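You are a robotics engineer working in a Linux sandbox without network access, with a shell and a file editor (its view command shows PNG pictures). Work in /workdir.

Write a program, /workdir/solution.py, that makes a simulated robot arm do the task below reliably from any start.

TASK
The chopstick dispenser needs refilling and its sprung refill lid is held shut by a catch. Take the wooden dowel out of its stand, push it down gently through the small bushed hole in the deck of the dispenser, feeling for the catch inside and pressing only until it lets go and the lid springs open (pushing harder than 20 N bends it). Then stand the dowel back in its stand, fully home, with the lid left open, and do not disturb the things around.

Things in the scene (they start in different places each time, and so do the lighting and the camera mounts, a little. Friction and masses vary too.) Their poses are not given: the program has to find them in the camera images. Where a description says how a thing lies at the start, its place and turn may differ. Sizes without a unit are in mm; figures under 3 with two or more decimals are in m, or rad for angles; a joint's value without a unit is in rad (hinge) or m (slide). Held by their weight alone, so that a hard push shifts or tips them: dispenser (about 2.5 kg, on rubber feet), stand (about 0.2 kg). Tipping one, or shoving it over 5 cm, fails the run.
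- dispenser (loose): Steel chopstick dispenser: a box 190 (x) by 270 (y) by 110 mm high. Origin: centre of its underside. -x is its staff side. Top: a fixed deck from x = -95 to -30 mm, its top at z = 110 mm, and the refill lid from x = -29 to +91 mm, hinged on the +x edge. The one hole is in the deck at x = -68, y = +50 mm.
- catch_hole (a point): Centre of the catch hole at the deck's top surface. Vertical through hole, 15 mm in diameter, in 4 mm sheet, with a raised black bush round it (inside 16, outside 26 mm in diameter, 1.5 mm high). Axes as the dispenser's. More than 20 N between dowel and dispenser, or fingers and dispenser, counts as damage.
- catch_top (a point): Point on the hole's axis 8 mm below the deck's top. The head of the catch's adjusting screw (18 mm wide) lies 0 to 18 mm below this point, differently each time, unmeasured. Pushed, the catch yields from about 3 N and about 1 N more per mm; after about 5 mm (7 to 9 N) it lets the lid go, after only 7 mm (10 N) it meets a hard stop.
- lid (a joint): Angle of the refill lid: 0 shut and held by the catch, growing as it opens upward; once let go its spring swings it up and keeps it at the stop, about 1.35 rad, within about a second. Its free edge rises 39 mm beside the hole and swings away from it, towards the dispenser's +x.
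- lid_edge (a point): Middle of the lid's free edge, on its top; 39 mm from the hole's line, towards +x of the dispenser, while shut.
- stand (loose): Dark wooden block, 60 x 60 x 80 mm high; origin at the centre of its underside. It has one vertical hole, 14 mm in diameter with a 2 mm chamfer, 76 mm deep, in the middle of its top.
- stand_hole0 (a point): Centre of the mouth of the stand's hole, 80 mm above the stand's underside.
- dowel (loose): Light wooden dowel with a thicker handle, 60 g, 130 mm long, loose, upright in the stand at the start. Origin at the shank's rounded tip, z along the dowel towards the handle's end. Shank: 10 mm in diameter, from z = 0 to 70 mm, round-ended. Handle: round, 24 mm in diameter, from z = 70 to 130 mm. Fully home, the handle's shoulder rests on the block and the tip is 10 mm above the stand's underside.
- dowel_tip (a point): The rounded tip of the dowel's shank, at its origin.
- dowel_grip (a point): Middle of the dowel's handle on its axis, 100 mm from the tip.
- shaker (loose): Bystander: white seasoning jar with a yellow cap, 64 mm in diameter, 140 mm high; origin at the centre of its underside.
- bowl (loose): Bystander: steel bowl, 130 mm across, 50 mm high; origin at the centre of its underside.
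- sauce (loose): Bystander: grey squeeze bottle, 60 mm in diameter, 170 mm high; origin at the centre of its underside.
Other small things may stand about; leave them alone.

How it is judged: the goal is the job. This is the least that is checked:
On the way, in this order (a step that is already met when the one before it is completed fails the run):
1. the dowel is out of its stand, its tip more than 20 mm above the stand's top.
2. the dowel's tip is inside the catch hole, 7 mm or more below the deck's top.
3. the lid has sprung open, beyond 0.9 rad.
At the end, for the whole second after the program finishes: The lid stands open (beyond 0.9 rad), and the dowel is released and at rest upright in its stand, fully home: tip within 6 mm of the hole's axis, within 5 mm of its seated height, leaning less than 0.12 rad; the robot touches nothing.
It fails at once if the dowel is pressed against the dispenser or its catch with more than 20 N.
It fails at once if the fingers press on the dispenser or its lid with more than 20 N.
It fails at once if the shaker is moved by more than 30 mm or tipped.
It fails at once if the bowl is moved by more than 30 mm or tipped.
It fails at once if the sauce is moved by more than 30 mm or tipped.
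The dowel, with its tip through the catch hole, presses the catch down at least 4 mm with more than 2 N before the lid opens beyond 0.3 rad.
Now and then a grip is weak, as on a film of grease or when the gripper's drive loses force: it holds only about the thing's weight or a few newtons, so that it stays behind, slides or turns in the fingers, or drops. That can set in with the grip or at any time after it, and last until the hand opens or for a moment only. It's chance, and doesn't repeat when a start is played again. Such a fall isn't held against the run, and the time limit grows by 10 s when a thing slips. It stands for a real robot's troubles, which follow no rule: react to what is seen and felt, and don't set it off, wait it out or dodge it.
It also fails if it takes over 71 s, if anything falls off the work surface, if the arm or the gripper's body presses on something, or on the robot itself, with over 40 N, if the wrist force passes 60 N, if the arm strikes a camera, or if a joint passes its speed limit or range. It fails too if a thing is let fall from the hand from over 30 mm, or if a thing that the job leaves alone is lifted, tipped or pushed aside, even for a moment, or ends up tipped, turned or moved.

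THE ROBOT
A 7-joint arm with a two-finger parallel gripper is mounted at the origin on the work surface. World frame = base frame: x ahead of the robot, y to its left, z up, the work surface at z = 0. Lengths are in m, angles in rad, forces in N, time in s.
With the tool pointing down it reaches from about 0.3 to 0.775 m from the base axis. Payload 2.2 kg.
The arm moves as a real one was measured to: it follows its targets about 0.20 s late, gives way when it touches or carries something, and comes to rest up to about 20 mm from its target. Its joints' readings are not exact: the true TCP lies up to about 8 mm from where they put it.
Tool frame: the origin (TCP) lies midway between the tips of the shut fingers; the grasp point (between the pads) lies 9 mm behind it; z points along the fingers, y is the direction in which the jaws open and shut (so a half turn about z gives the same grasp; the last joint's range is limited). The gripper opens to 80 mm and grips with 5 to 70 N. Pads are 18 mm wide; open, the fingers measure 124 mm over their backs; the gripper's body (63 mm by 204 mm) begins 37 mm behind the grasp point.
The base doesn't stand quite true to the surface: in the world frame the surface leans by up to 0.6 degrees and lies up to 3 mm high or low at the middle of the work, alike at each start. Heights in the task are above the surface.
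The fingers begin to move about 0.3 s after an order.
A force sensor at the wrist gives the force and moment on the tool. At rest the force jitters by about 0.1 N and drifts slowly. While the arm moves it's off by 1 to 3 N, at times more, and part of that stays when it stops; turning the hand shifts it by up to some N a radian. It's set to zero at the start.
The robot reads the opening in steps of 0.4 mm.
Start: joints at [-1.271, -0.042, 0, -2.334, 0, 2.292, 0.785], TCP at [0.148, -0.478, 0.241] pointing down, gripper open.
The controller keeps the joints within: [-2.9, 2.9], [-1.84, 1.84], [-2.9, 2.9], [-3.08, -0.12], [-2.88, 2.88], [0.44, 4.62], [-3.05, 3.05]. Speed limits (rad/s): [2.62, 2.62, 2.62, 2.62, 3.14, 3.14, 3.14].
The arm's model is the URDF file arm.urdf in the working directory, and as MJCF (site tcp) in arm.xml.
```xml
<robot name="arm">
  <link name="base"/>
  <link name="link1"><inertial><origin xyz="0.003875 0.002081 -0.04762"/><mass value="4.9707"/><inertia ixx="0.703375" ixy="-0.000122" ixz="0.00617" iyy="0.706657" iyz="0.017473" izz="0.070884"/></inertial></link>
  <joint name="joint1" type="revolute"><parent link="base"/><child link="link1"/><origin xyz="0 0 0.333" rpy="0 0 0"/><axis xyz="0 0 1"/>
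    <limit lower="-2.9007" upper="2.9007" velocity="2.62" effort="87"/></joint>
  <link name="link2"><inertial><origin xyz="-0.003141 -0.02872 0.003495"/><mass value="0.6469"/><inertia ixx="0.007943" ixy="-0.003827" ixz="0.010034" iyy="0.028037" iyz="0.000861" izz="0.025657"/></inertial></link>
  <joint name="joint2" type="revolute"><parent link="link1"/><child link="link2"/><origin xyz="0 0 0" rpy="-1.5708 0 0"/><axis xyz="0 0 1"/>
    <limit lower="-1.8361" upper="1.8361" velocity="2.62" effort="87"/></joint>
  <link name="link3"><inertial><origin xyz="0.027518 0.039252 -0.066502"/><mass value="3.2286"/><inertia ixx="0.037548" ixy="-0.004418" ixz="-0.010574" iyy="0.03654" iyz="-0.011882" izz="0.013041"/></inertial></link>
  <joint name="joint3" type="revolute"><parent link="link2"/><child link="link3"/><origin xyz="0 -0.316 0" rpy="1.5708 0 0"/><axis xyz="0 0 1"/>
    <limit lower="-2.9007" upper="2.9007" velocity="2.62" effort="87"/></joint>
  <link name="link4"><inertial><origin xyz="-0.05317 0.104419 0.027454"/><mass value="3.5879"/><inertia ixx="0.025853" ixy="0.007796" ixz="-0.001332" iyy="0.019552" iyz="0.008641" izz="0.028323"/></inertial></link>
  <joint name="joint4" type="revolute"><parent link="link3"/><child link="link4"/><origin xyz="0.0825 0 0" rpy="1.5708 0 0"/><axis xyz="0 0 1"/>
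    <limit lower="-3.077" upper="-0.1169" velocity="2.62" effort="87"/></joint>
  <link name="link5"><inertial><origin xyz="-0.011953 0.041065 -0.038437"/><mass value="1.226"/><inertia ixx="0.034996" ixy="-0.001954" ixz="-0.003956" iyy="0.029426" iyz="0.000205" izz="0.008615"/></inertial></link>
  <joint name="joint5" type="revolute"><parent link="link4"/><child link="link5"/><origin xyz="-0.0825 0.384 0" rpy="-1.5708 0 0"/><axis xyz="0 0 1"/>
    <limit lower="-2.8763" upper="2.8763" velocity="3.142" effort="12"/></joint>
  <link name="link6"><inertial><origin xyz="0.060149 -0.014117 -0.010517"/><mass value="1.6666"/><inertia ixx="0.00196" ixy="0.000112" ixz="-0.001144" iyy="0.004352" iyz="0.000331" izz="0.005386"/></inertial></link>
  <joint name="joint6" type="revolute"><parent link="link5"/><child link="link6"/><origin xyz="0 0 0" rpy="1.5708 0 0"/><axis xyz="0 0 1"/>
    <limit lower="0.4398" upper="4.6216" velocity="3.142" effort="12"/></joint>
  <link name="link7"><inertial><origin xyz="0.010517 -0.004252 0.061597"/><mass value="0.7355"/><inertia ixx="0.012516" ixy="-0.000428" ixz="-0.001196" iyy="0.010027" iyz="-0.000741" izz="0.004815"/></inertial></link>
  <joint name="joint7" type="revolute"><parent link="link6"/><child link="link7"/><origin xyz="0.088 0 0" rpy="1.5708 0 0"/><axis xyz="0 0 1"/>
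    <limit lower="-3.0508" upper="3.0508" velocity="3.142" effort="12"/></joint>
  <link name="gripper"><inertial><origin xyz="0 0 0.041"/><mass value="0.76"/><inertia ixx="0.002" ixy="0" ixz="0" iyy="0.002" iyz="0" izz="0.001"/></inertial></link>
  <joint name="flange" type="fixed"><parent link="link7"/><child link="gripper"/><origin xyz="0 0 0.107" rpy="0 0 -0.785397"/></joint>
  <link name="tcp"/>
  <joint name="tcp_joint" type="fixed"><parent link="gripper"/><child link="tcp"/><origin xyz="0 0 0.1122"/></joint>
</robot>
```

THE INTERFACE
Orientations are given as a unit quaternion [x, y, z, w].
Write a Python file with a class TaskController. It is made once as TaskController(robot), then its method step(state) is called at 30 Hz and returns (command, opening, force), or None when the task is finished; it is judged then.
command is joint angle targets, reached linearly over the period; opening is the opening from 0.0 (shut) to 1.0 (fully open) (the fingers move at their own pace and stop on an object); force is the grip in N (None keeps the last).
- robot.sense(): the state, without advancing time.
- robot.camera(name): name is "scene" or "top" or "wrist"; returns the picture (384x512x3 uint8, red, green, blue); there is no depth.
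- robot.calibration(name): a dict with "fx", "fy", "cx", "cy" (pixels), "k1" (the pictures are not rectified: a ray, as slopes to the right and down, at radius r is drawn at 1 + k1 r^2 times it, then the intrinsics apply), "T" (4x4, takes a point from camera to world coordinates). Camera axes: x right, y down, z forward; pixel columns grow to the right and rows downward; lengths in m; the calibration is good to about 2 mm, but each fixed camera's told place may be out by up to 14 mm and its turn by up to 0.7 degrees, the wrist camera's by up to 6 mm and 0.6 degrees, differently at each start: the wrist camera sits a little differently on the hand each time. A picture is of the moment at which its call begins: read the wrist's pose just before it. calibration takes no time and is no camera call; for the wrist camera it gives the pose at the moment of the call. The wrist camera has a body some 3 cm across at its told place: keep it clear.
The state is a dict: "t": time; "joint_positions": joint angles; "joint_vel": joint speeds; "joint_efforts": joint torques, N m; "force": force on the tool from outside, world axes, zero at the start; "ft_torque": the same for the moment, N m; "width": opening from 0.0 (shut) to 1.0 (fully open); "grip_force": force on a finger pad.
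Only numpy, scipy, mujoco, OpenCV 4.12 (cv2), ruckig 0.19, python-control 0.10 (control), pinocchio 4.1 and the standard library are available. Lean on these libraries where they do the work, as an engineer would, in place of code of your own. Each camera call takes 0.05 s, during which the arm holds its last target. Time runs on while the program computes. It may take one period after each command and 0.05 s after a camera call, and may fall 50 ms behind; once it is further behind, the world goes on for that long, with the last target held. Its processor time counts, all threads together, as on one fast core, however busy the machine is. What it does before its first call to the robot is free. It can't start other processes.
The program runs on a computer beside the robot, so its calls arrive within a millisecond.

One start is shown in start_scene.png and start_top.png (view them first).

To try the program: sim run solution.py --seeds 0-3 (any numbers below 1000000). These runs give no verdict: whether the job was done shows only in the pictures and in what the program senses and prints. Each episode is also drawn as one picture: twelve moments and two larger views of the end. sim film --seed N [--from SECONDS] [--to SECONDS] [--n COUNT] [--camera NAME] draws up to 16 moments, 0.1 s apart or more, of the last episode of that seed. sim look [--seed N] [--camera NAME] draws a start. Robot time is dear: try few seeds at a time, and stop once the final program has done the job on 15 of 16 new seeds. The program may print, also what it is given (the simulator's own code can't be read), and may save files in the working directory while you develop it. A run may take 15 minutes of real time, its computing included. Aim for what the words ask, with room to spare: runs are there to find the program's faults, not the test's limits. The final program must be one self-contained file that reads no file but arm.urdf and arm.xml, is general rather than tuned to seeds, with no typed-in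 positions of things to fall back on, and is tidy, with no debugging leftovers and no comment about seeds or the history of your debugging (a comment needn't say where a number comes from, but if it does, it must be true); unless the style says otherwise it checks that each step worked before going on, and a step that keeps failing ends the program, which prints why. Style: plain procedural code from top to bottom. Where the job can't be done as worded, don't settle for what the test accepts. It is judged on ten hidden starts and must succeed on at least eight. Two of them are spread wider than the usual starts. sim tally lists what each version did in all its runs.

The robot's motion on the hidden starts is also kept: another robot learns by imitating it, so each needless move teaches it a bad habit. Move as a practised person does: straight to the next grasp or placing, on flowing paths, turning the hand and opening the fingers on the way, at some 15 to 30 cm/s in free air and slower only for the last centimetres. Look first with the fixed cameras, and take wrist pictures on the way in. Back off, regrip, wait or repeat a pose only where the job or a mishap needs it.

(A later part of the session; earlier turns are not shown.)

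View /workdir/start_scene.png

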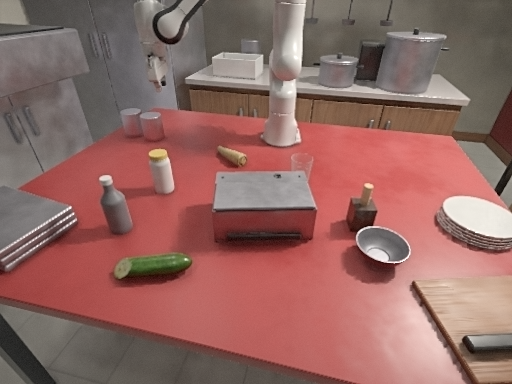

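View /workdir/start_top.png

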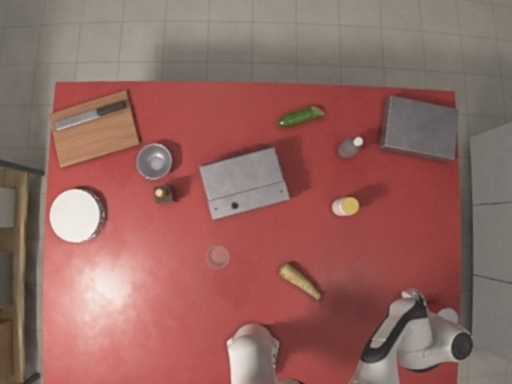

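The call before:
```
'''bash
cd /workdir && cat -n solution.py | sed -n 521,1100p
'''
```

```text
   521	
   522	
   523	def on_box(world, xy):
   524	    """World places of points given in the dispenser's frame."""
   525	    return world.hole[:2] + turned(xy - HOLE_ON_BOX, world.box_yaw)
   526	
   527	
   528	def in_box_frame(world, xy):
   529	    return turned(xy - world.hole[:2], -world.box_yaw) + HOLE_ON_BOX
   530	
   531	
   532	# ---------------------------------------------------------------- close looks, from the wrist
   533	
   534	def find_mount(arm):
   535	    """The wrist camera's true pose on the hand, from where it sees the open finger pads."""
   536	    told_pose = kinematics(arm.state["joint_positions"] - JOINT_OFFSET)[0]
   537	    view = take_view(arm, "wrist")
   538	    mount = view.cal["T"] = np.linalg.inv(told_pose) @ view.cal["T"]
   539	    edge = np.linspace(PAD_EDGES[:, 0], PAD_EDGES[:, 1], 6)
   540	    pads = [np.vstack([points.reshape(-1, 3) * [1, side, 1] for side in (-1, 1)])
   541	            for points in (edge, edge + PAD_EDGES[:, 2])]
   542	
   543	    def outline(x):
   544	        return [points - x[:, None, :3] - np.cross(x[:, None, 3:], points - mount[:3, 3]) for points in pads]
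   545	
   546	    shifts = span(0.007, 0.001)
   547	    start = search_outline(view, -view.light, outline, grid(shifts, shifts, shifts, [0], [0], [0]))
   548	    x, quality = fit_outline(view, -view.light, outline, start, np.zeros(6), [0.003] * 3 + [0.004] * 3)
   549	    if quality > 0.5:
   550	        mount[:3, 3] += x[:3]
   551	        mount[:3, :3] = Rotation.from_rotvec(x[3:]).as_matrix() @ mount[:3, :3]
   552	    return mount
   553	
   554	
   555	def see_dark_circle(view, centre, radius, reach, height_spread):
   556	    """Centre of a level dark circle within reach of where it is expected, or None."""
   557	    if not in_picture(view, project(view.cal, centre), 30):
   558	        return None
   559	    angle = np.linspace(0, 2 * np.pi, 40, endpoint=False)
   560	    circle = np.c_[np.cos(angle), np.sin(angle), 0 * angle]
   561	
   562	    def outline(x):
   563	        return x[:, None] + radius * circle, x[:, None] + (radius + 0.001) * circle
   564	
   565	    shifts = span(reach, 0.002)
   566	    start = search_outline(view, -view.light, outline, centre + grid(shifts, shifts, [0]))
   567	    x, quality = fit_outline(view, -view.light, outline, start, centre, [0.03, 0.03, height_spread])
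   568	    return x if quality > 0.65 else None
   569	
   570	
   571	def see_free_dowel(view, dowel):
   572	    """The dowel, when out of the hand, if it is within its doubt of where it is expected; else None."""
   573	    if not in_picture(view, project(view.cal, dowel.tip + 0.09 * dowel.axis), 30):
   574	        return None
   575	    side = unit(np.cross(dowel.axis, UP if dowel.place == "lying" else [1, 0, 0]))
   576	    tilts = np.array([side, np.cross(side, dowel.axis)])
   577	    shifts = span(dowel.doubt, 0.0035 if dowel.doubt > 0.02 else 0.002)
   578	    layers = [view.wood_by_hue]
   579	    if dowel.place == "stand":
   580	        pivot, low, spread = GRIP_HEIGHT, SHANK_LENGTH, [0.03, 0.03, 0.0015, 0.02, 0.02]
   581	        candidates = grid(shifts, shifts, [0], [0], [0])
   582	        layers.insert(0, view.wood_by_light)
   583	    elif dowel.place == "hole":
   584	        pivot = (DECK_HEIGHT - dowel.tip[2]) / dowel.axis[2]
   585	        low, spread = pivot + 0.008, [0.001, 0.001, 0.01, 0.2, 0.2]
   586	        leans = span(22 * dowel.doubt, 0.04)
   587	        candidates = grid([0], [0], span(dowel.doubt / 2, 0.005), leans, leans)
   588	    else:
   589	        pivot, low, spread = SHANK_LENGTH, 0.0, [0.03, 0.03, 0.0015, 0.2, 0.02]
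   590	        candidates = grid(shifts, shifts, [0], span(8 * dowel.doubt, 0.08), [0])
   591	
   592	    def placed(x):
   593	        axis = unit(dowel.axis + x[:, 3:] @ tilts)
   594	        shift = x[:, :3] * [1, 1, 0] + x[:, 2:3] * (UP if dowel.place == "lying" else axis)
   595	        return dowel.tip + pivot * (dowel.axis - axis) + shift, axis
   596	
   597	    def outline(x):
   598	        return dowel_outline(*placed(x), view.cal["T"][:3, 3], low, DOWEL_LENGTH)
   599	
   600	    start = search_outline(view, layers[0], outline, candidates)
   601	    x, quality = max((fit_outline(view, layer, outline, start, np.zeros(5), spread) for layer in layers),
   602	                     key=lambda fit: fit[1])
   603	    if dowel.place == "stand":
   604	        x[3:] = 0
   605	    tip, axis = placed(x[None])
   606	    return dowel_at(tip[0], axis[0], dowel.place) if quality > 0.55 else None
   607	
   608	
   609	def held_dowel(held):
   610	    """Tip and axis in the tool frame for a hold: offset x and y, grip height, pitch, roll."""
   611	    x, y, grip_height, pitch, roll = np.moveaxis(held, -1, 0)
   612	    axis = unit(np.stack([np.sin(pitch), roll, -np.cos(pitch)], -1))
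   613	    return GRASP_POINT + np.stack([x, y, 0 * x], -1) - grip_height[..., None] * axis, axis
   614	
   615	
   616	def hold_of(pose, dowel):
   617	    """The hold that the fingers take on a dowel by closing with the tool at this pose."""
   618	    axis = dowel.axis @ pose[:3, :3]
   619	    tip = (dowel.tip - pose[:3, 3]) @ pose[:3, :3] - GRASP_POINT
   620	    grip_height = -tip[2] / axis[2]
   621	    return np.array([tip[0] + grip_height * axis[0], 0.0, grip_height, np.arctan2(axis[0], -axis[2]), 0.0])
   622	
   623	
   624	def tip_of(arm):
   625	    return moved(arm.pose, held_dowel(arm.held)[0])
   626	
   627	
   628	def see_hold(arm, view, buried):
   629	    """The hold as the picture shows it, or None; `buried` is how much of the shank is hidden."""
   630	    low = buried + 0.006 if buried >= -0.002 else 0.0
   631	    high = arm.held[2] - 0.014
   632	
   633	    def outline(x):
   634	        tip, axis = held_dowel(x)
   635	        return dowel_outline(moved(view.pose, tip), axis @ view.pose[:3, :3].T, view.cal["T"][:3, 3],
   636	                             min(low, SHANK_LENGTH), max(high, 0.082))
   637	
   638	    prior = (arm.clear_hold if low else arm.likely_hold) * [1, 0, 1, 1, 0]
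   639	    spread = [0.0003, 0.001, 0.005, 0.004, 0.008] if low else [0.0015, 0.001, 0.005, 0.015, 0.008]
   640	    held, quality = fit_outline(view, view.wood_by_hue, outline, arm.held, prior, spread)
   641	    if quality < (0.7 if low else 0.9):
   642	        slips = grid([0], [0], span(0.036, 0.002), span(0.06 if low else 0.6, 0.03), [0])
   643	        start = search_outline(view, view.wood_by_hue, outline, arm.held + slips)
   644	        loose = spread if low else [0.004, 0.001, 0.01, 0.1, 0.015]
   645	        other, other_quality = fit_outline(view, view.wood_by_hue, outline, start, start * [1, 0, 1, 1, 0], loose, 12)
   646	        if other_quality > quality + (0.15 if low else 0.1):
   647	            held, quality = other, other_quality
   648	    return held if quality > 0.5 else None
   649	
   650	
   651	def lid_patch(world, view, layer, x_from, x_to):
   652	    """A layer's values over a strip of the dispenser's top, beside the hole."""
   653	    xy = on_box(world, grid(np.linspace(x_from, x_to, 10), HOLE_ON_BOX[1] + span(0.045, 0.009)))
   654	    return sample(cv2.blur(layer, (5, 5)), project(view.cal, at_height(xy, world.hole[2])))
   655	
   656	
   657	def lid_shading(world, view):
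   658	    """The lid's brightness against the deck's; it changes as soon as the lid moves."""
   659	    deck = np.median(lid_patch(world, view, view.light, -0.050, -0.036))
   660	    return np.log(lid_patch(world, view, view.light, -0.023, 0.025) / deck)
   661	
   662	
   663	def lid_is_open(world, view):
   664	    """Whether chopsticks show where a lid that is less than well open would hide them."""
   665	    return np.mean(lid_patch(world, view, view.yellow, 0.012, 0.035) > 0.05) > 0.6
   666	
   667	
   668	# ---------------------------------------------------------------- keeping clear
   669	
   670	def obstacles(world, with_lid):
   671	    """Upright columns (x, y, radius, height) for all that stands about, and for the opened lid if asked."""
   672	    box = on_box(world, grid(np.linspace(-0.085, 0.085, 8), np.linspace(-0.125, 0.125, 11)))
   673	    edge_x, edge_z = HINGE_X - LID_LENGTH * np.cos(LID_STOP), DECK_HEIGHT + LID_LENGTH * np.sin(LID_STOP)
   674	    hook = [edge_x - 0.018, HOLE_ON_BOX[1]]
   675	    lid = on_box(world, np.vstack([grid([edge_x + 0.005, HINGE_X - 0.007], span(0.126, 0.014)), hook]))
   676	    return np.vstack([world.bystanders, [*world.mouth[:2], 0.04, STAND_HEIGHT - 0.01]]
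   677	                     + [[*xy, 0.014, DECK_HEIGHT] for xy in box] + [[*xy, 0.009, edge_z] for xy in lid if with_lid])
   678	
   679	
   680	def hand_balls(arm):
   681	    """Balls (x, y, z, radius in the tool frame) round the fingers, body, wrist and camera."""
   682	    half = APPROACH_OPENING * FULL_WIDTH / 2
   683	    fingers = [[0, side * (half + y), z, radius] for side in (-1, 1)
   684	               for y, z, radius in ((0.007, -0.009, 0.011), (0.012, -0.032, 0.013))]
   685	    body = [[x, y, z, 0.014] for x, y, z in grid([-0.018, 0.018], span(0.09, 0.03), [-0.059, -0.095])]
   686	    lens = arm.mount[:3, 3]
   687	    rest = [[*lens, 0.026], [*(lens * [0.55, 0.55, 1]), 0.02], [0, 0, -0.14, 0.05], [0, 0, -0.24, 0.09]]
   688	    return np.array(fingers + body + rest)
   689	
   690	
   691	def clearance(columns, balls, position, angles):
   692	    centres = position + balls[:, :3] @ hand_axes(angles).T
   693	    beside = np.linalg.norm(centres[:, None, :2] - columns[:, :2], axis=-1) - columns[:, 2]
   694	    above = centres[:, None, 2] - columns[:, 3]
   695	    return (np.hypot(np.maximum(beside, 0), np.maximum(above, 0)) - balls[:, 3:]).min()
   696	
   697	
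   698	def choose_pose(arm, world, point, offset, options, preferred_yaw, with_lid):
   699	    """Of the optional hand angles that put a tool-frame offset on a point: room first, then least turning.
   700	
   701	    Also sets the pace for the way there.
   702	    """
   703	    columns, balls = obstacles(world, with_lid), hand_balls(arm)
   704	    bearing = np.arctan2(point[1], point[0])
   705	    ranked = []
   706	    for option in options:
   707	        position = point - hand_axes(option) @ offset
   708	        room = clearance(columns, balls, position, option)
   709	        for yaw in option[0] + 2 * np.pi * np.arange(-1, 2):
   710	            if room > 0 and -2.8 < yaw - bearing < 4.2:
   711	                ranked.append((100 * max(ROOM - room, 0) + abs(yaw - preferred_yaw), position, np.r_[yaw, option[1:]]))
   712	    for _, position, angles in sorted(ranked, key=lambda entry: entry[0]):
   713	        arm.pace = pace_to(arm, position, angles)
   714	        if arm.pace > 0.35:
   715	            return angles
   716	    arm.pace = 1.0
   717	    raise Failure("the hand has no room at %s" % np.round(point, 3))
   718	
   719	
   720	def pace_to(arm, position, angles):
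   721	    """The share of the usual speed at which the joints can go to a pose; 0 if they cannot get there."""
   722	    q, across = arm.q, along(arm.across, arm.clock)[0]
   723	    start, goal = np.r_[across[:2], planned_height(arm), across[2:]], np.r_[position, angles]
   724	    duration = max(np.linalg.norm(goal[:3] - start[:3]) / TRAVEL_SPEED, *np.abs(goal - start)[3:] / TURN_SPEED, 0.5)
   725	    fastest = 0.0
   726	    for way in np.linspace(start, goal, 21)[1:]:
   727	        place = np.r_[round_the_base(way[:2]), way[2]]
   728	        before, q = q, solve_joints(place, way[3:], q)
   729	        fastest = max(fastest, np.abs(q - before).max() * 20 / duration)
   730	    pose = kinematics(q)[0]
   731	    if np.linalg.norm(pose[:3, 3] - place) > 0.002 or np.abs(pose[:3, :3] - hand_axes(angles)).max() > 0.01:
   732	        return 0.0
   733	    return EASY_JOINT_SPEED / max(fastest, EASY_JOINT_SPEED)
   734	
   735	
   736	def travel_height(arm, world, xy, angles, lowest):
   737	    """The lowest tool height from `lowest` up at which the way across is free."""
   738	    columns, balls = obstacles(world, world.lid_open), hand_balls(arm)
   739	    if arm.held is not None:
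   740	        tip, axis = held_dowel(arm.held)
   741	        balls = np.vstack([balls, [[*(tip + height * axis), 0.008] for height in np.arange(0.008, 0.1, 0.02)]])
   742	    ways = np.linspace(along(arm.across, arm.clock)[0], np.r_[xy, angles], 16)
   743	    z = lowest
   744	    for way in ways:
   745	        while z < 0.36 and clearance(columns, balls, np.r_[round_the_base(way[:2]), z], way[2:]) < 0.018:
   746	            z += 0.01
   747	    return z
   748	
   749	
   750	# ---------------------------------------------------------------- taking the dowel
   751	
   752	def grasp_angles(arm, world, dowel):
   753	    grip = dowel.tip + GRIP_HEIGHT * dowel.axis
   754	    if dowel.place == "lying":
   755	        yaw = np.arctan2(-dowel.axis[1], -dowel.axis[0])
   756	        options = [(yaw, pitch, 0.0) for pitch in (-0.78, -0.65, -0.52, -0.4)]
   757	        return choose_pose(arm, world, grip + 0.004 * UP, GRASP_POINT, options, yaw, world.lid_open)
   758	    lean = Rotation.align_vectors([dowel.axis], [UP])[0].as_matrix() if dowel.place == "hole" else np.eye(3)
   759	    options = [hand_angles(lean @ hand_axes([world.box_yaw + turn, 0, 0])) for turn in span(3.1, 0.1)]
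   760	    return choose_pose(arm, world, grip, GRASP_POINT, options, world.box_yaw, True)
   761	
   762	
   763	def grasp_position(dowel, angles):
   764	    grip = dowel.tip + GRIP_HEIGHT * dowel.axis + (0.004 * UP if dowel.place == "lying" else 0)
   765	    return grip - hand_axes(angles) @ GRASP_POINT
   766	
   767	
   768	def approach(arm, world):
   769	    """Fly to just above the dowel's handle, homing in with the wrist camera."""
   770	    dowel = world.dowel
   771	    angles = grasp_angles(arm, world, dowel)
   772	    goal = grasp_position(dowel, angles)
   773	    arm.opening = APPROACH_OPENING
   774	    lead_in = 0.050
   775	    cruise = travel_height(arm, world, goal[:2], angles, goal[2] + lead_in)
   776	    go_height(arm, max(cruise, planned_height(arm)))
   777	    while planned_height(arm) < cruise - 0.01:
   778	        yield from advance(arm)
   779	    go_across(arm, goal[:2], angles)
   780	    while arm.across.end - arm.clock > 0.9:
   781	        yield from advance(arm)
   782	
   783	    sightings, sinking = 0, False
   784	    deadline = arm.across.end + 2.0
   785	    while True:
   786	        view = yield from advance(arm, 0.11)
   787	        guess = dowel_at(np.r_[dowel.tip[:2], world.dowel.tip[2]], dowel.axis, dowel.place, dowel.doubt)
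   788	        seen = view and see_free_dowel(view, world.dowel if dowel.place == "hole" else guess)
   789	        if seen:
   790	            if dowel.place == "lying":
   791	                turn = np.arctan2(-seen.axis[1], -seen.axis[0]) - angles[0]
   792	                angles[0] += (turn + np.pi) % (2 * np.pi) - np.pi
   793	            dowel, sightings = seen, sightings + 1
< truncated lines 274-285 >
...         raise Mishap("the wrist camera does not find the dowel")
   806	
   807	    if dowel.place == "stand":
   808	        mouth = dowel.tip + SHANK_LENGTH * dowel.axis
   809	        if world.top_shift is None:
   810	            correct_layout(world, mouth - world.mouth)
   811	        world.mouth = mouth
   812	    world.dowel = dowel
   813	
   814	
   815	def pick_up(arm, world):
   816	    """Close on the dowel's handle; if the open fingers are still round it, no approach is needed."""
   817	    angles = arm.across.goal[2:]
   818	    goal = grasp_position(world.dowel, angles)
   819	    if (world.dowel.place == "stand" and np.abs(angles[1:]).max() < 0.05
   820	            and level_distance(goal, arm.pose[:3, 3]) < 0.008 and arm.pose[2, 3] < goal[2] + 0.035):
   821	        go_across(arm, goal[:2], angles)
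   822	    else:
   823	        yield from approach(arm, world)
   824	    dowel = world.dowel
   825	    goal = grasp_position(dowel, arm.across.goal[2:])
   826	    go_height(arm, goal[2], 0.05 if dowel.place == "lying" else 0.1)
   827	    zero = np.mean(arm.wrenches, axis=0)
   828	    while arm.height.end - arm.clock > 0.35:
   829	        yield from advance(arm)
   830	        if arm.state["force"][2] - zero[2] > 7:
   831	            stop_feeling(arm)
   832	            if arm.pose[2, 3] > goal[2] + 0.008:
   833	                raise Mishap("the fingers came down on something")
   834	    yield from close_fingers(arm)
   835	    arm.held = arm.likely_hold = arm.clear_hold = hold_of(arm.pose, dowel)
   836	    world.wants_regrip = dowel.place == "lying"
   837	    if dowel.place == "hole":
   838	        drawn_out = goal + 0.035 * dowel.axis
   839	        go_across(arm, drawn_out[:2], arm.across.goal[2:], duration=1.0)
   840	        go_height(arm, drawn_out[2], duration=1.0)
   841	        yield from finish_move(arm)
   842	
   843	
   844	def close_fingers(arm):
   845	    arm.opening = 0.0
   846	    deadline = arm.state["t"] + 2.0
   847	    while arm.state["grip_force"] < 3 and arm.state["width"] * FULL_WIDTH > 0.018 and arm.state["t"] < deadline:
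   848	        yield from advance(arm)
   849	    yield from wait(arm, 0.06)
   850	    if abs(arm.state["width"] * FULL_WIDTH - 2 * HANDLE_RADIUS) > 0.004:
   851	        raise Mishap("the fingers missed the handle")
   852	    arm.firm_grip, arm.last_firm = GRIP_FORCE / 2, arm.state["t"]
   853	
   854	
   855	def open_fingers(arm):
   856	    arm.opening = APPROACH_OPENING
   857	    deadline = arm.state["t"] + 2.0
   858	    while arm.state["width"] * FULL_WIDTH < 0.03:
   859	        yield from advance(arm)
   860	        if arm.state["t"] > deadline:
   861	            raise Failure("the fingers do not open")
   862	
   863	
   864	# ---------------------------------------------------------------- carrying the dowel
   865	
   866	def rim_round(world, tip):
   867	    """The centre of the stand's mouth or of the bush if the tip is on its axis, else None."""
   868	    return next((rim for rim in (world.mouth, world.hole) if level_distance(tip, rim) < 0.015), None)
   869	
   870	
   871	def sunk_in(arm, world):
   872	    """The rim that the held dowel's tip is below, or None."""
   873	    tip = tip_of(arm)
   874	    rim = rim_round(world, tip)
   875	    return rim if rim is not None and tip[2] < rim[2] - 0.005 else None
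   876	
   877	
   878	def carry_step(arm, world, picture_gap):
   879	    """One period with the dowel in hand, keeping track of how it sits in the fingers."""
   880	    view = yield from advance(arm, picture_gap)
   881	    if arm.state["width"] * FULL_WIDTH < 0.019:
   882	        world.dowel, arm.held = dowel_at(tip_of(arm), UP, "lost"), None
   883	        raise Mishap("the dowel has slipped out of the fingers")
   884	    if arm.state["grip_force"] >= arm.firm_grip:
   885	        arm.last_firm = arm.state["t"]
   886	    if view:
   887	        tip = tip_of(arm)
   888	        rim = rim_round(world, tip)
   889	        buried = -1.0 if rim is None else rim[2] - tip[2]
   890	        held = see_hold(arm, view, buried)
   891	        if held is not None:
   892	            if abs(held[2] - arm.held[2]) > 0.003 or abs(held[3] - arm.held[3]) > 0.04:
   893	                arm.held = arm.likely_hold = held
   894	            else:
   895	                arm.held = arm.held + 0.4 * (held - arm.held)
   896	            if buried < -0.002:
   897	                arm.clear_hold = arm.held
   898	    return view
   899	
   900	
   901	def against_palm(arm):
   902	    """Whether the dowel has slid up the fingers as far as it can."""
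   903	    return arm.held[2] < min(DOWEL_LENGTH - PALM_DEPTH + 0.003, arm.clear_hold[2] - 0.005)
   904	
   905	
   906	def weak_for(arm):
   907	    """How long the fingers have been gripping much less hard than ordered."""
   908	    return arm.state["t"] - arm.last_firm
   909	
   910	
   911	def upright_angles(arm, yaw):
   912	    """Hand angles that hold the dowel upright; a slight lean is left alone."""
   913	    lean = arm.held[3:]
   914	    return np.r_[yaw, -lean * (np.abs(lean) > 0.04)]
   915	
   916	
   917	def position_for(arm, tip, angles):
   918	    return tip - hand_axes(angles) @ held_dowel(arm.held)[0]
   919	
   920	
   921	def aim_tip(arm, tip, yaw):
   922	    """Steer the upright dowel over a point; returns the tool height that puts the tip on it."""
   923	    angles = upright_angles(arm, yaw)
   924	    position = position_for(arm, tip, angles)
   925	    if level_distance(position, arm.across.goal) > 0.0002 or np.abs(angles - arm.across.goal[2:]).max() > 0.01:
   926	        go_across(arm, position[:2], angles)
   927	    return position[2]
   928	
   929	
   930	def lift_clear(arm, world, rim, yaw):
   931	    """Draw the dowel up until it may start for the rim; returns whether the way leads over something."""
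   932	    angles = upright_angles(arm, yaw)
   933	    goal = position_for(arm, rim, angles)
   934	    usual = goal[2] - rim[2] + world.hole[2] + 0.032
   935	    cruise = travel_height(arm, world, goal[:2], angles, usual)
   936	    go_height(arm, cruise)
   937	    start, grip_height = rim_round(world, tip_of(arm)), arm.held[2]
   938	    over_something = cruise > usual
   939	    while planned_height(arm) < cruise - 0.02:
   940	        yield from carry_step(arm, world, 0.11)
   941	        tip_height = planned_height(arm) - arm.pose[2, 3] + tip_of(arm)[2]
   942	        slid = arm.held[2] - grip_height > 0.005
   943	        if sunk_in(arm, world) is not None and (slid or weak_for(arm) > 0 and tip_height < start[2] - 0.01):
   944	            world.wants_regrip = True
   945	            raise Mishap("the grip is too weak to lift the dowel")
   946	        if start is not None and not over_something and tip_height > start[2] - 0.004:
   947	            break
   948	    return over_something
   949	
   950	
   951	def carry_to(arm, world, rim, yaw, look, speed):
   952	    """Carry the dowel to a hole until it sinks at `speed`, in line, a little above the rim.
   953	
   954	    `rim` is updated in place by what look(view, sightings) sees of it.
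   955	    """
   956	    over_something = yield from lift_clear(arm, world, rim, yaw)
   957	    aim_tip(arm, rim, yaw)
   958	    sightings, sinking = 0, False
   959	    deadline = arm.across.end + 3.0
   960	    while True:
   961	        near = arm.across.end - arm.clock < 0.9 or sinking
   962	        view = yield from carry_step(arm, world, 0.11 if near else 0.2)
   963	        if rim is world.hole and (arm.held[2] > 0.124 or abs(arm.held[3]) > 0.25 or weak_for(arm) > 0.5):
   964	            world.wants_regrip = True
   965	            raise Mishap("the dowel is held too poorly to press with")
   966	        if view:
   967	            seen = look(view, sightings) if near else None
   968	            if seen is not None:
   969	                rim += (seen - rim) * (0.6 if sightings else 1.0)
   970	                sightings += 1
   971	        touch_height = aim_tip(arm, rim, yaw)
   972	        left = arm.across.end - arm.clock
   973	        if not sinking and left < (0.3 if over_something else 0.6):
   974	            go_height(arm, touch_height + 0.006, duration=max(left, 0) + 0.55)
   975	            sinking = True
   976	        enough = sightings >= 2 or (rim is world.mouth and left < -0.2)
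   977	        if (sinking and enough and planned_height(arm) < touch_height + 0.011
   978	                and level_distance(tip_of(arm), rim) < 0.0012):
   979	            go_height(arm, touch_height - 0.09, speed)
   980	            break
   981	        if arm.state["t"] > deadline:
   982	            raise Mishap("the dowel could not be lined up with the hole")
   983	    while planned_height(arm) > touch_height + 0.004:
   984	        yield from carry_step(arm, world, 0.11)
   985	
   986	
   987	def tip_force(arm, zero):
   988	    """Force on the dowel; its level part comes from the moment, which is far less noisy."""
   989	    wrench = np.mean(list(arm.wrenches)[-2:], axis=0) - zero
   990	    lever = tip_of(arm) - moved(arm.pose, MOMENT_CENTRE)
   991	    return np.array([(wrench[4] + lever[0] * wrench[2]) / lever[2],
   992	                     (lever[1] * wrench[2] - wrench[3]) / lever[2], wrench[2]])
   993	
   994	
   995	def ease_sideways(arm, line, force):
   996	    """Let the hand drift off a wall that the shank rubs on, a few mm at most from `line`."""
   997	    rub = np.linalg.norm(force[:2]) - 0.3
   998	    if rub > 0:
   999	        xy = arm.across.goal[:2] + 0.0025 * PERIOD * min(rub, 3.0) * unit(force[:2])
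  1000	        go_across(arm, np.clip(xy, line - 0.005, line + 0.005), arm.across.goal[2:])
  1001	
  1002	
  1003	# ---------------------------------------------------------------- the job
  1004	
  1005	def open_lid(arm, world):
  1006	    """Feel for the catch through the hole and press until the lid moves."""
  1007	    def look(view, sightings):
  1008	        blurred = np.linalg.norm(along(arm.across, arm.state["t"])[1, :2]) > 0.08
  1009	        return see_dark_circle(view, world.hole, BUSH_RADIUS, 0.006 if sightings else 0.026,
  1010	                               0.0003 if blurred else 0.003)
  1011	
  1012	    arm.pace = 1.0
  1013	    yaw = world.box_yaw + np.clip(arm.across.goal[2] - world.box_yaw, -0.25, 0.25)
  1014	    yield from carry_to(arm, world, world.hole, yaw, look, 0.02)
  1015	    zero, line = np.mean(list(arm.wrenches)[-4:], axis=0), arm.across.goal[:2]
  1016	    deadline = arm.state["t"] + 9.0
  1017	    arm.feeling = True
  1018	    touched, shading, at_limit = False, None, None
  1019	    while True:
  1020	        view = yield from carry_step(arm, world, 0.11)
  1021	        force = tip_force(arm, zero)
  1022	        depth = world.hole[2] - BUSH_HEIGHT - tip_of(arm)[2]
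  1023	        ease_sideways(arm, line, force)
  1024	        if view:
  1025	            before, shading = shading, lid_shading(world, view)
  1026	            if lid_is_open(world, view) or (force[2] > 4 and before is not None
  1027	                                            and np.abs(shading - before).mean() > 0.03):
  1028	                break
  1029	        if force[2] > 5 and depth < 0.001:
  1030	            raise Mishap("the tip came down beside the hole")
  1031	        if force[2] > 2.5 and not touched:
  1032	            go_height(arm, planned_height(arm) - 0.06, 0.011)
  1033	            touched = True
  1034	        if np.linalg.norm(force) > PRESS_LIMIT - 1.5 and at_limit is None:
  1035	            go_height(arm, planned_height(arm))
  1036	            at_limit = arm.state["t"]
  1037	        if np.linalg.norm(force) > PRESS_LIMIT + 2 or (at_limit and arm.state["t"] > at_limit + 0.6):
  1038	            raise Mishap("the catch does not let go")
  1039	        if depth > CATCH_DEEPEST + 0.010 or arm.pose[2, 3] < world.hole[2] + 0.03 or arm.state["t"] > deadline:
  1040	            raise Mishap("no catch is to be felt in the hole")
  1041	    stop_feeling(arm)
  1042	    world.wants_regrip = against_palm(arm)
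  1043	    if not world.wants_regrip:
  1044	        go_height(arm, planned_height(arm) + depth + 0.03)
  1045	    deadline = arm.state["t"] + 1.5
  1046	    while not (view and lid_is_open(world, view)):
  1047	        view = yield from carry_step(arm, world, 0.11)
  1048	        if arm.state["t"] > deadline:
  1049	            raise Mishap("the lid has not sprung open")
  1050	    world.lid_open = True
  1051	
  1052	
  1053	def regrip_in_hole(arm, world):
  1054	    """Pin a sliding dowel between the catch and the palm, so that it stays upright, and grip it anew."""
  1055	    world.wants_regrip = False
  1056	    arm.feeling = True
  1057	    go_height(arm, planned_height(arm) - 0.06, 0.02)
  1058	    while FEEL_STIFFNESS * arm.blocked < (3 if against_palm(arm) else 5.5):
  1059	        yield from carry_step(arm, world, 0.11)
  1060	        if arm.clock > arm.height.end or arm.pose[2, 3] < world.hole[2] + 0.03:
  1061	            raise Mishap("no catch is to be felt in the hole")
  1062	    brake(arm)
  1063	    if against_palm(arm):
  1064	        yield from open_fingers(arm)
  1065	        yield from close_fingers(arm)
  1066	        arm.likely_hold = arm.clear_hold = arm.held
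  1067	    else:  # the fingers bear that push, so they will bear the dowel's weight
  1068	        arm.firm_grip, arm.last_firm = arm.state["grip_force"] / 2, arm.state["t"]
  1069	    stop_feeling(arm)
  1070	
  1071	
  1072	def height_off_seat(arm, world):
  1073	    return tip_of(arm)[2] + SHANK_LENGTH - world.mouth[2]
  1074	
  1075	
  1076	def sink_home(arm, world):
  1077	    """Lower the dowel, already over or in the stand's hole, until its shoulder is felt to land."""
  1078	    zero, line = np.mean(list(arm.wrenches)[-4:], axis=0), arm.across.goal[:2]
  1079	    deadline = arm.state["t"] + 6.0
  1080	    arm.feeling = True
  1081	    hurried = False
  1082	    while True:
  1083	        yield from carry_step(arm, world, 0.2)
  1084	        force, to_go = tip_force(arm, zero), height_off_seat(arm, world)
  1085	        if not hurried:
  1086	            ease_sideways(arm, line, force)
  1087	        if not hurried and 0.02 < to_go < SHANK_LENGTH - 0.003 and force[2] < 1.5:
  1088	            go_height(arm, arm.pose[2, 3] - to_go + 0.008, 0.1, end_speed=-0.016)
  1089	            hurried = True
  1090	        if to_go < 0.012 and (force[2] > SEAT_FORCE or to_go < -0.005 or against_palm(arm)):
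  1091	            break
  1092	        if (force[2] > 5 and arm.blocked > 0.004) or arm.state["t"] > deadline:
  1093	            raise Mishap("the dowel does not go into the stand")
  1094	    stop_feeling(arm)
  1095	
  1096	
  1097	def put_back(arm, world):
  1098	    """Stand the dowel fully home and let go of it."""
  1099	    def look(view, sightings):
  1100	        return see_dark_circle(view, world.mouth, 0.008, 0.006, 0.0003)
```

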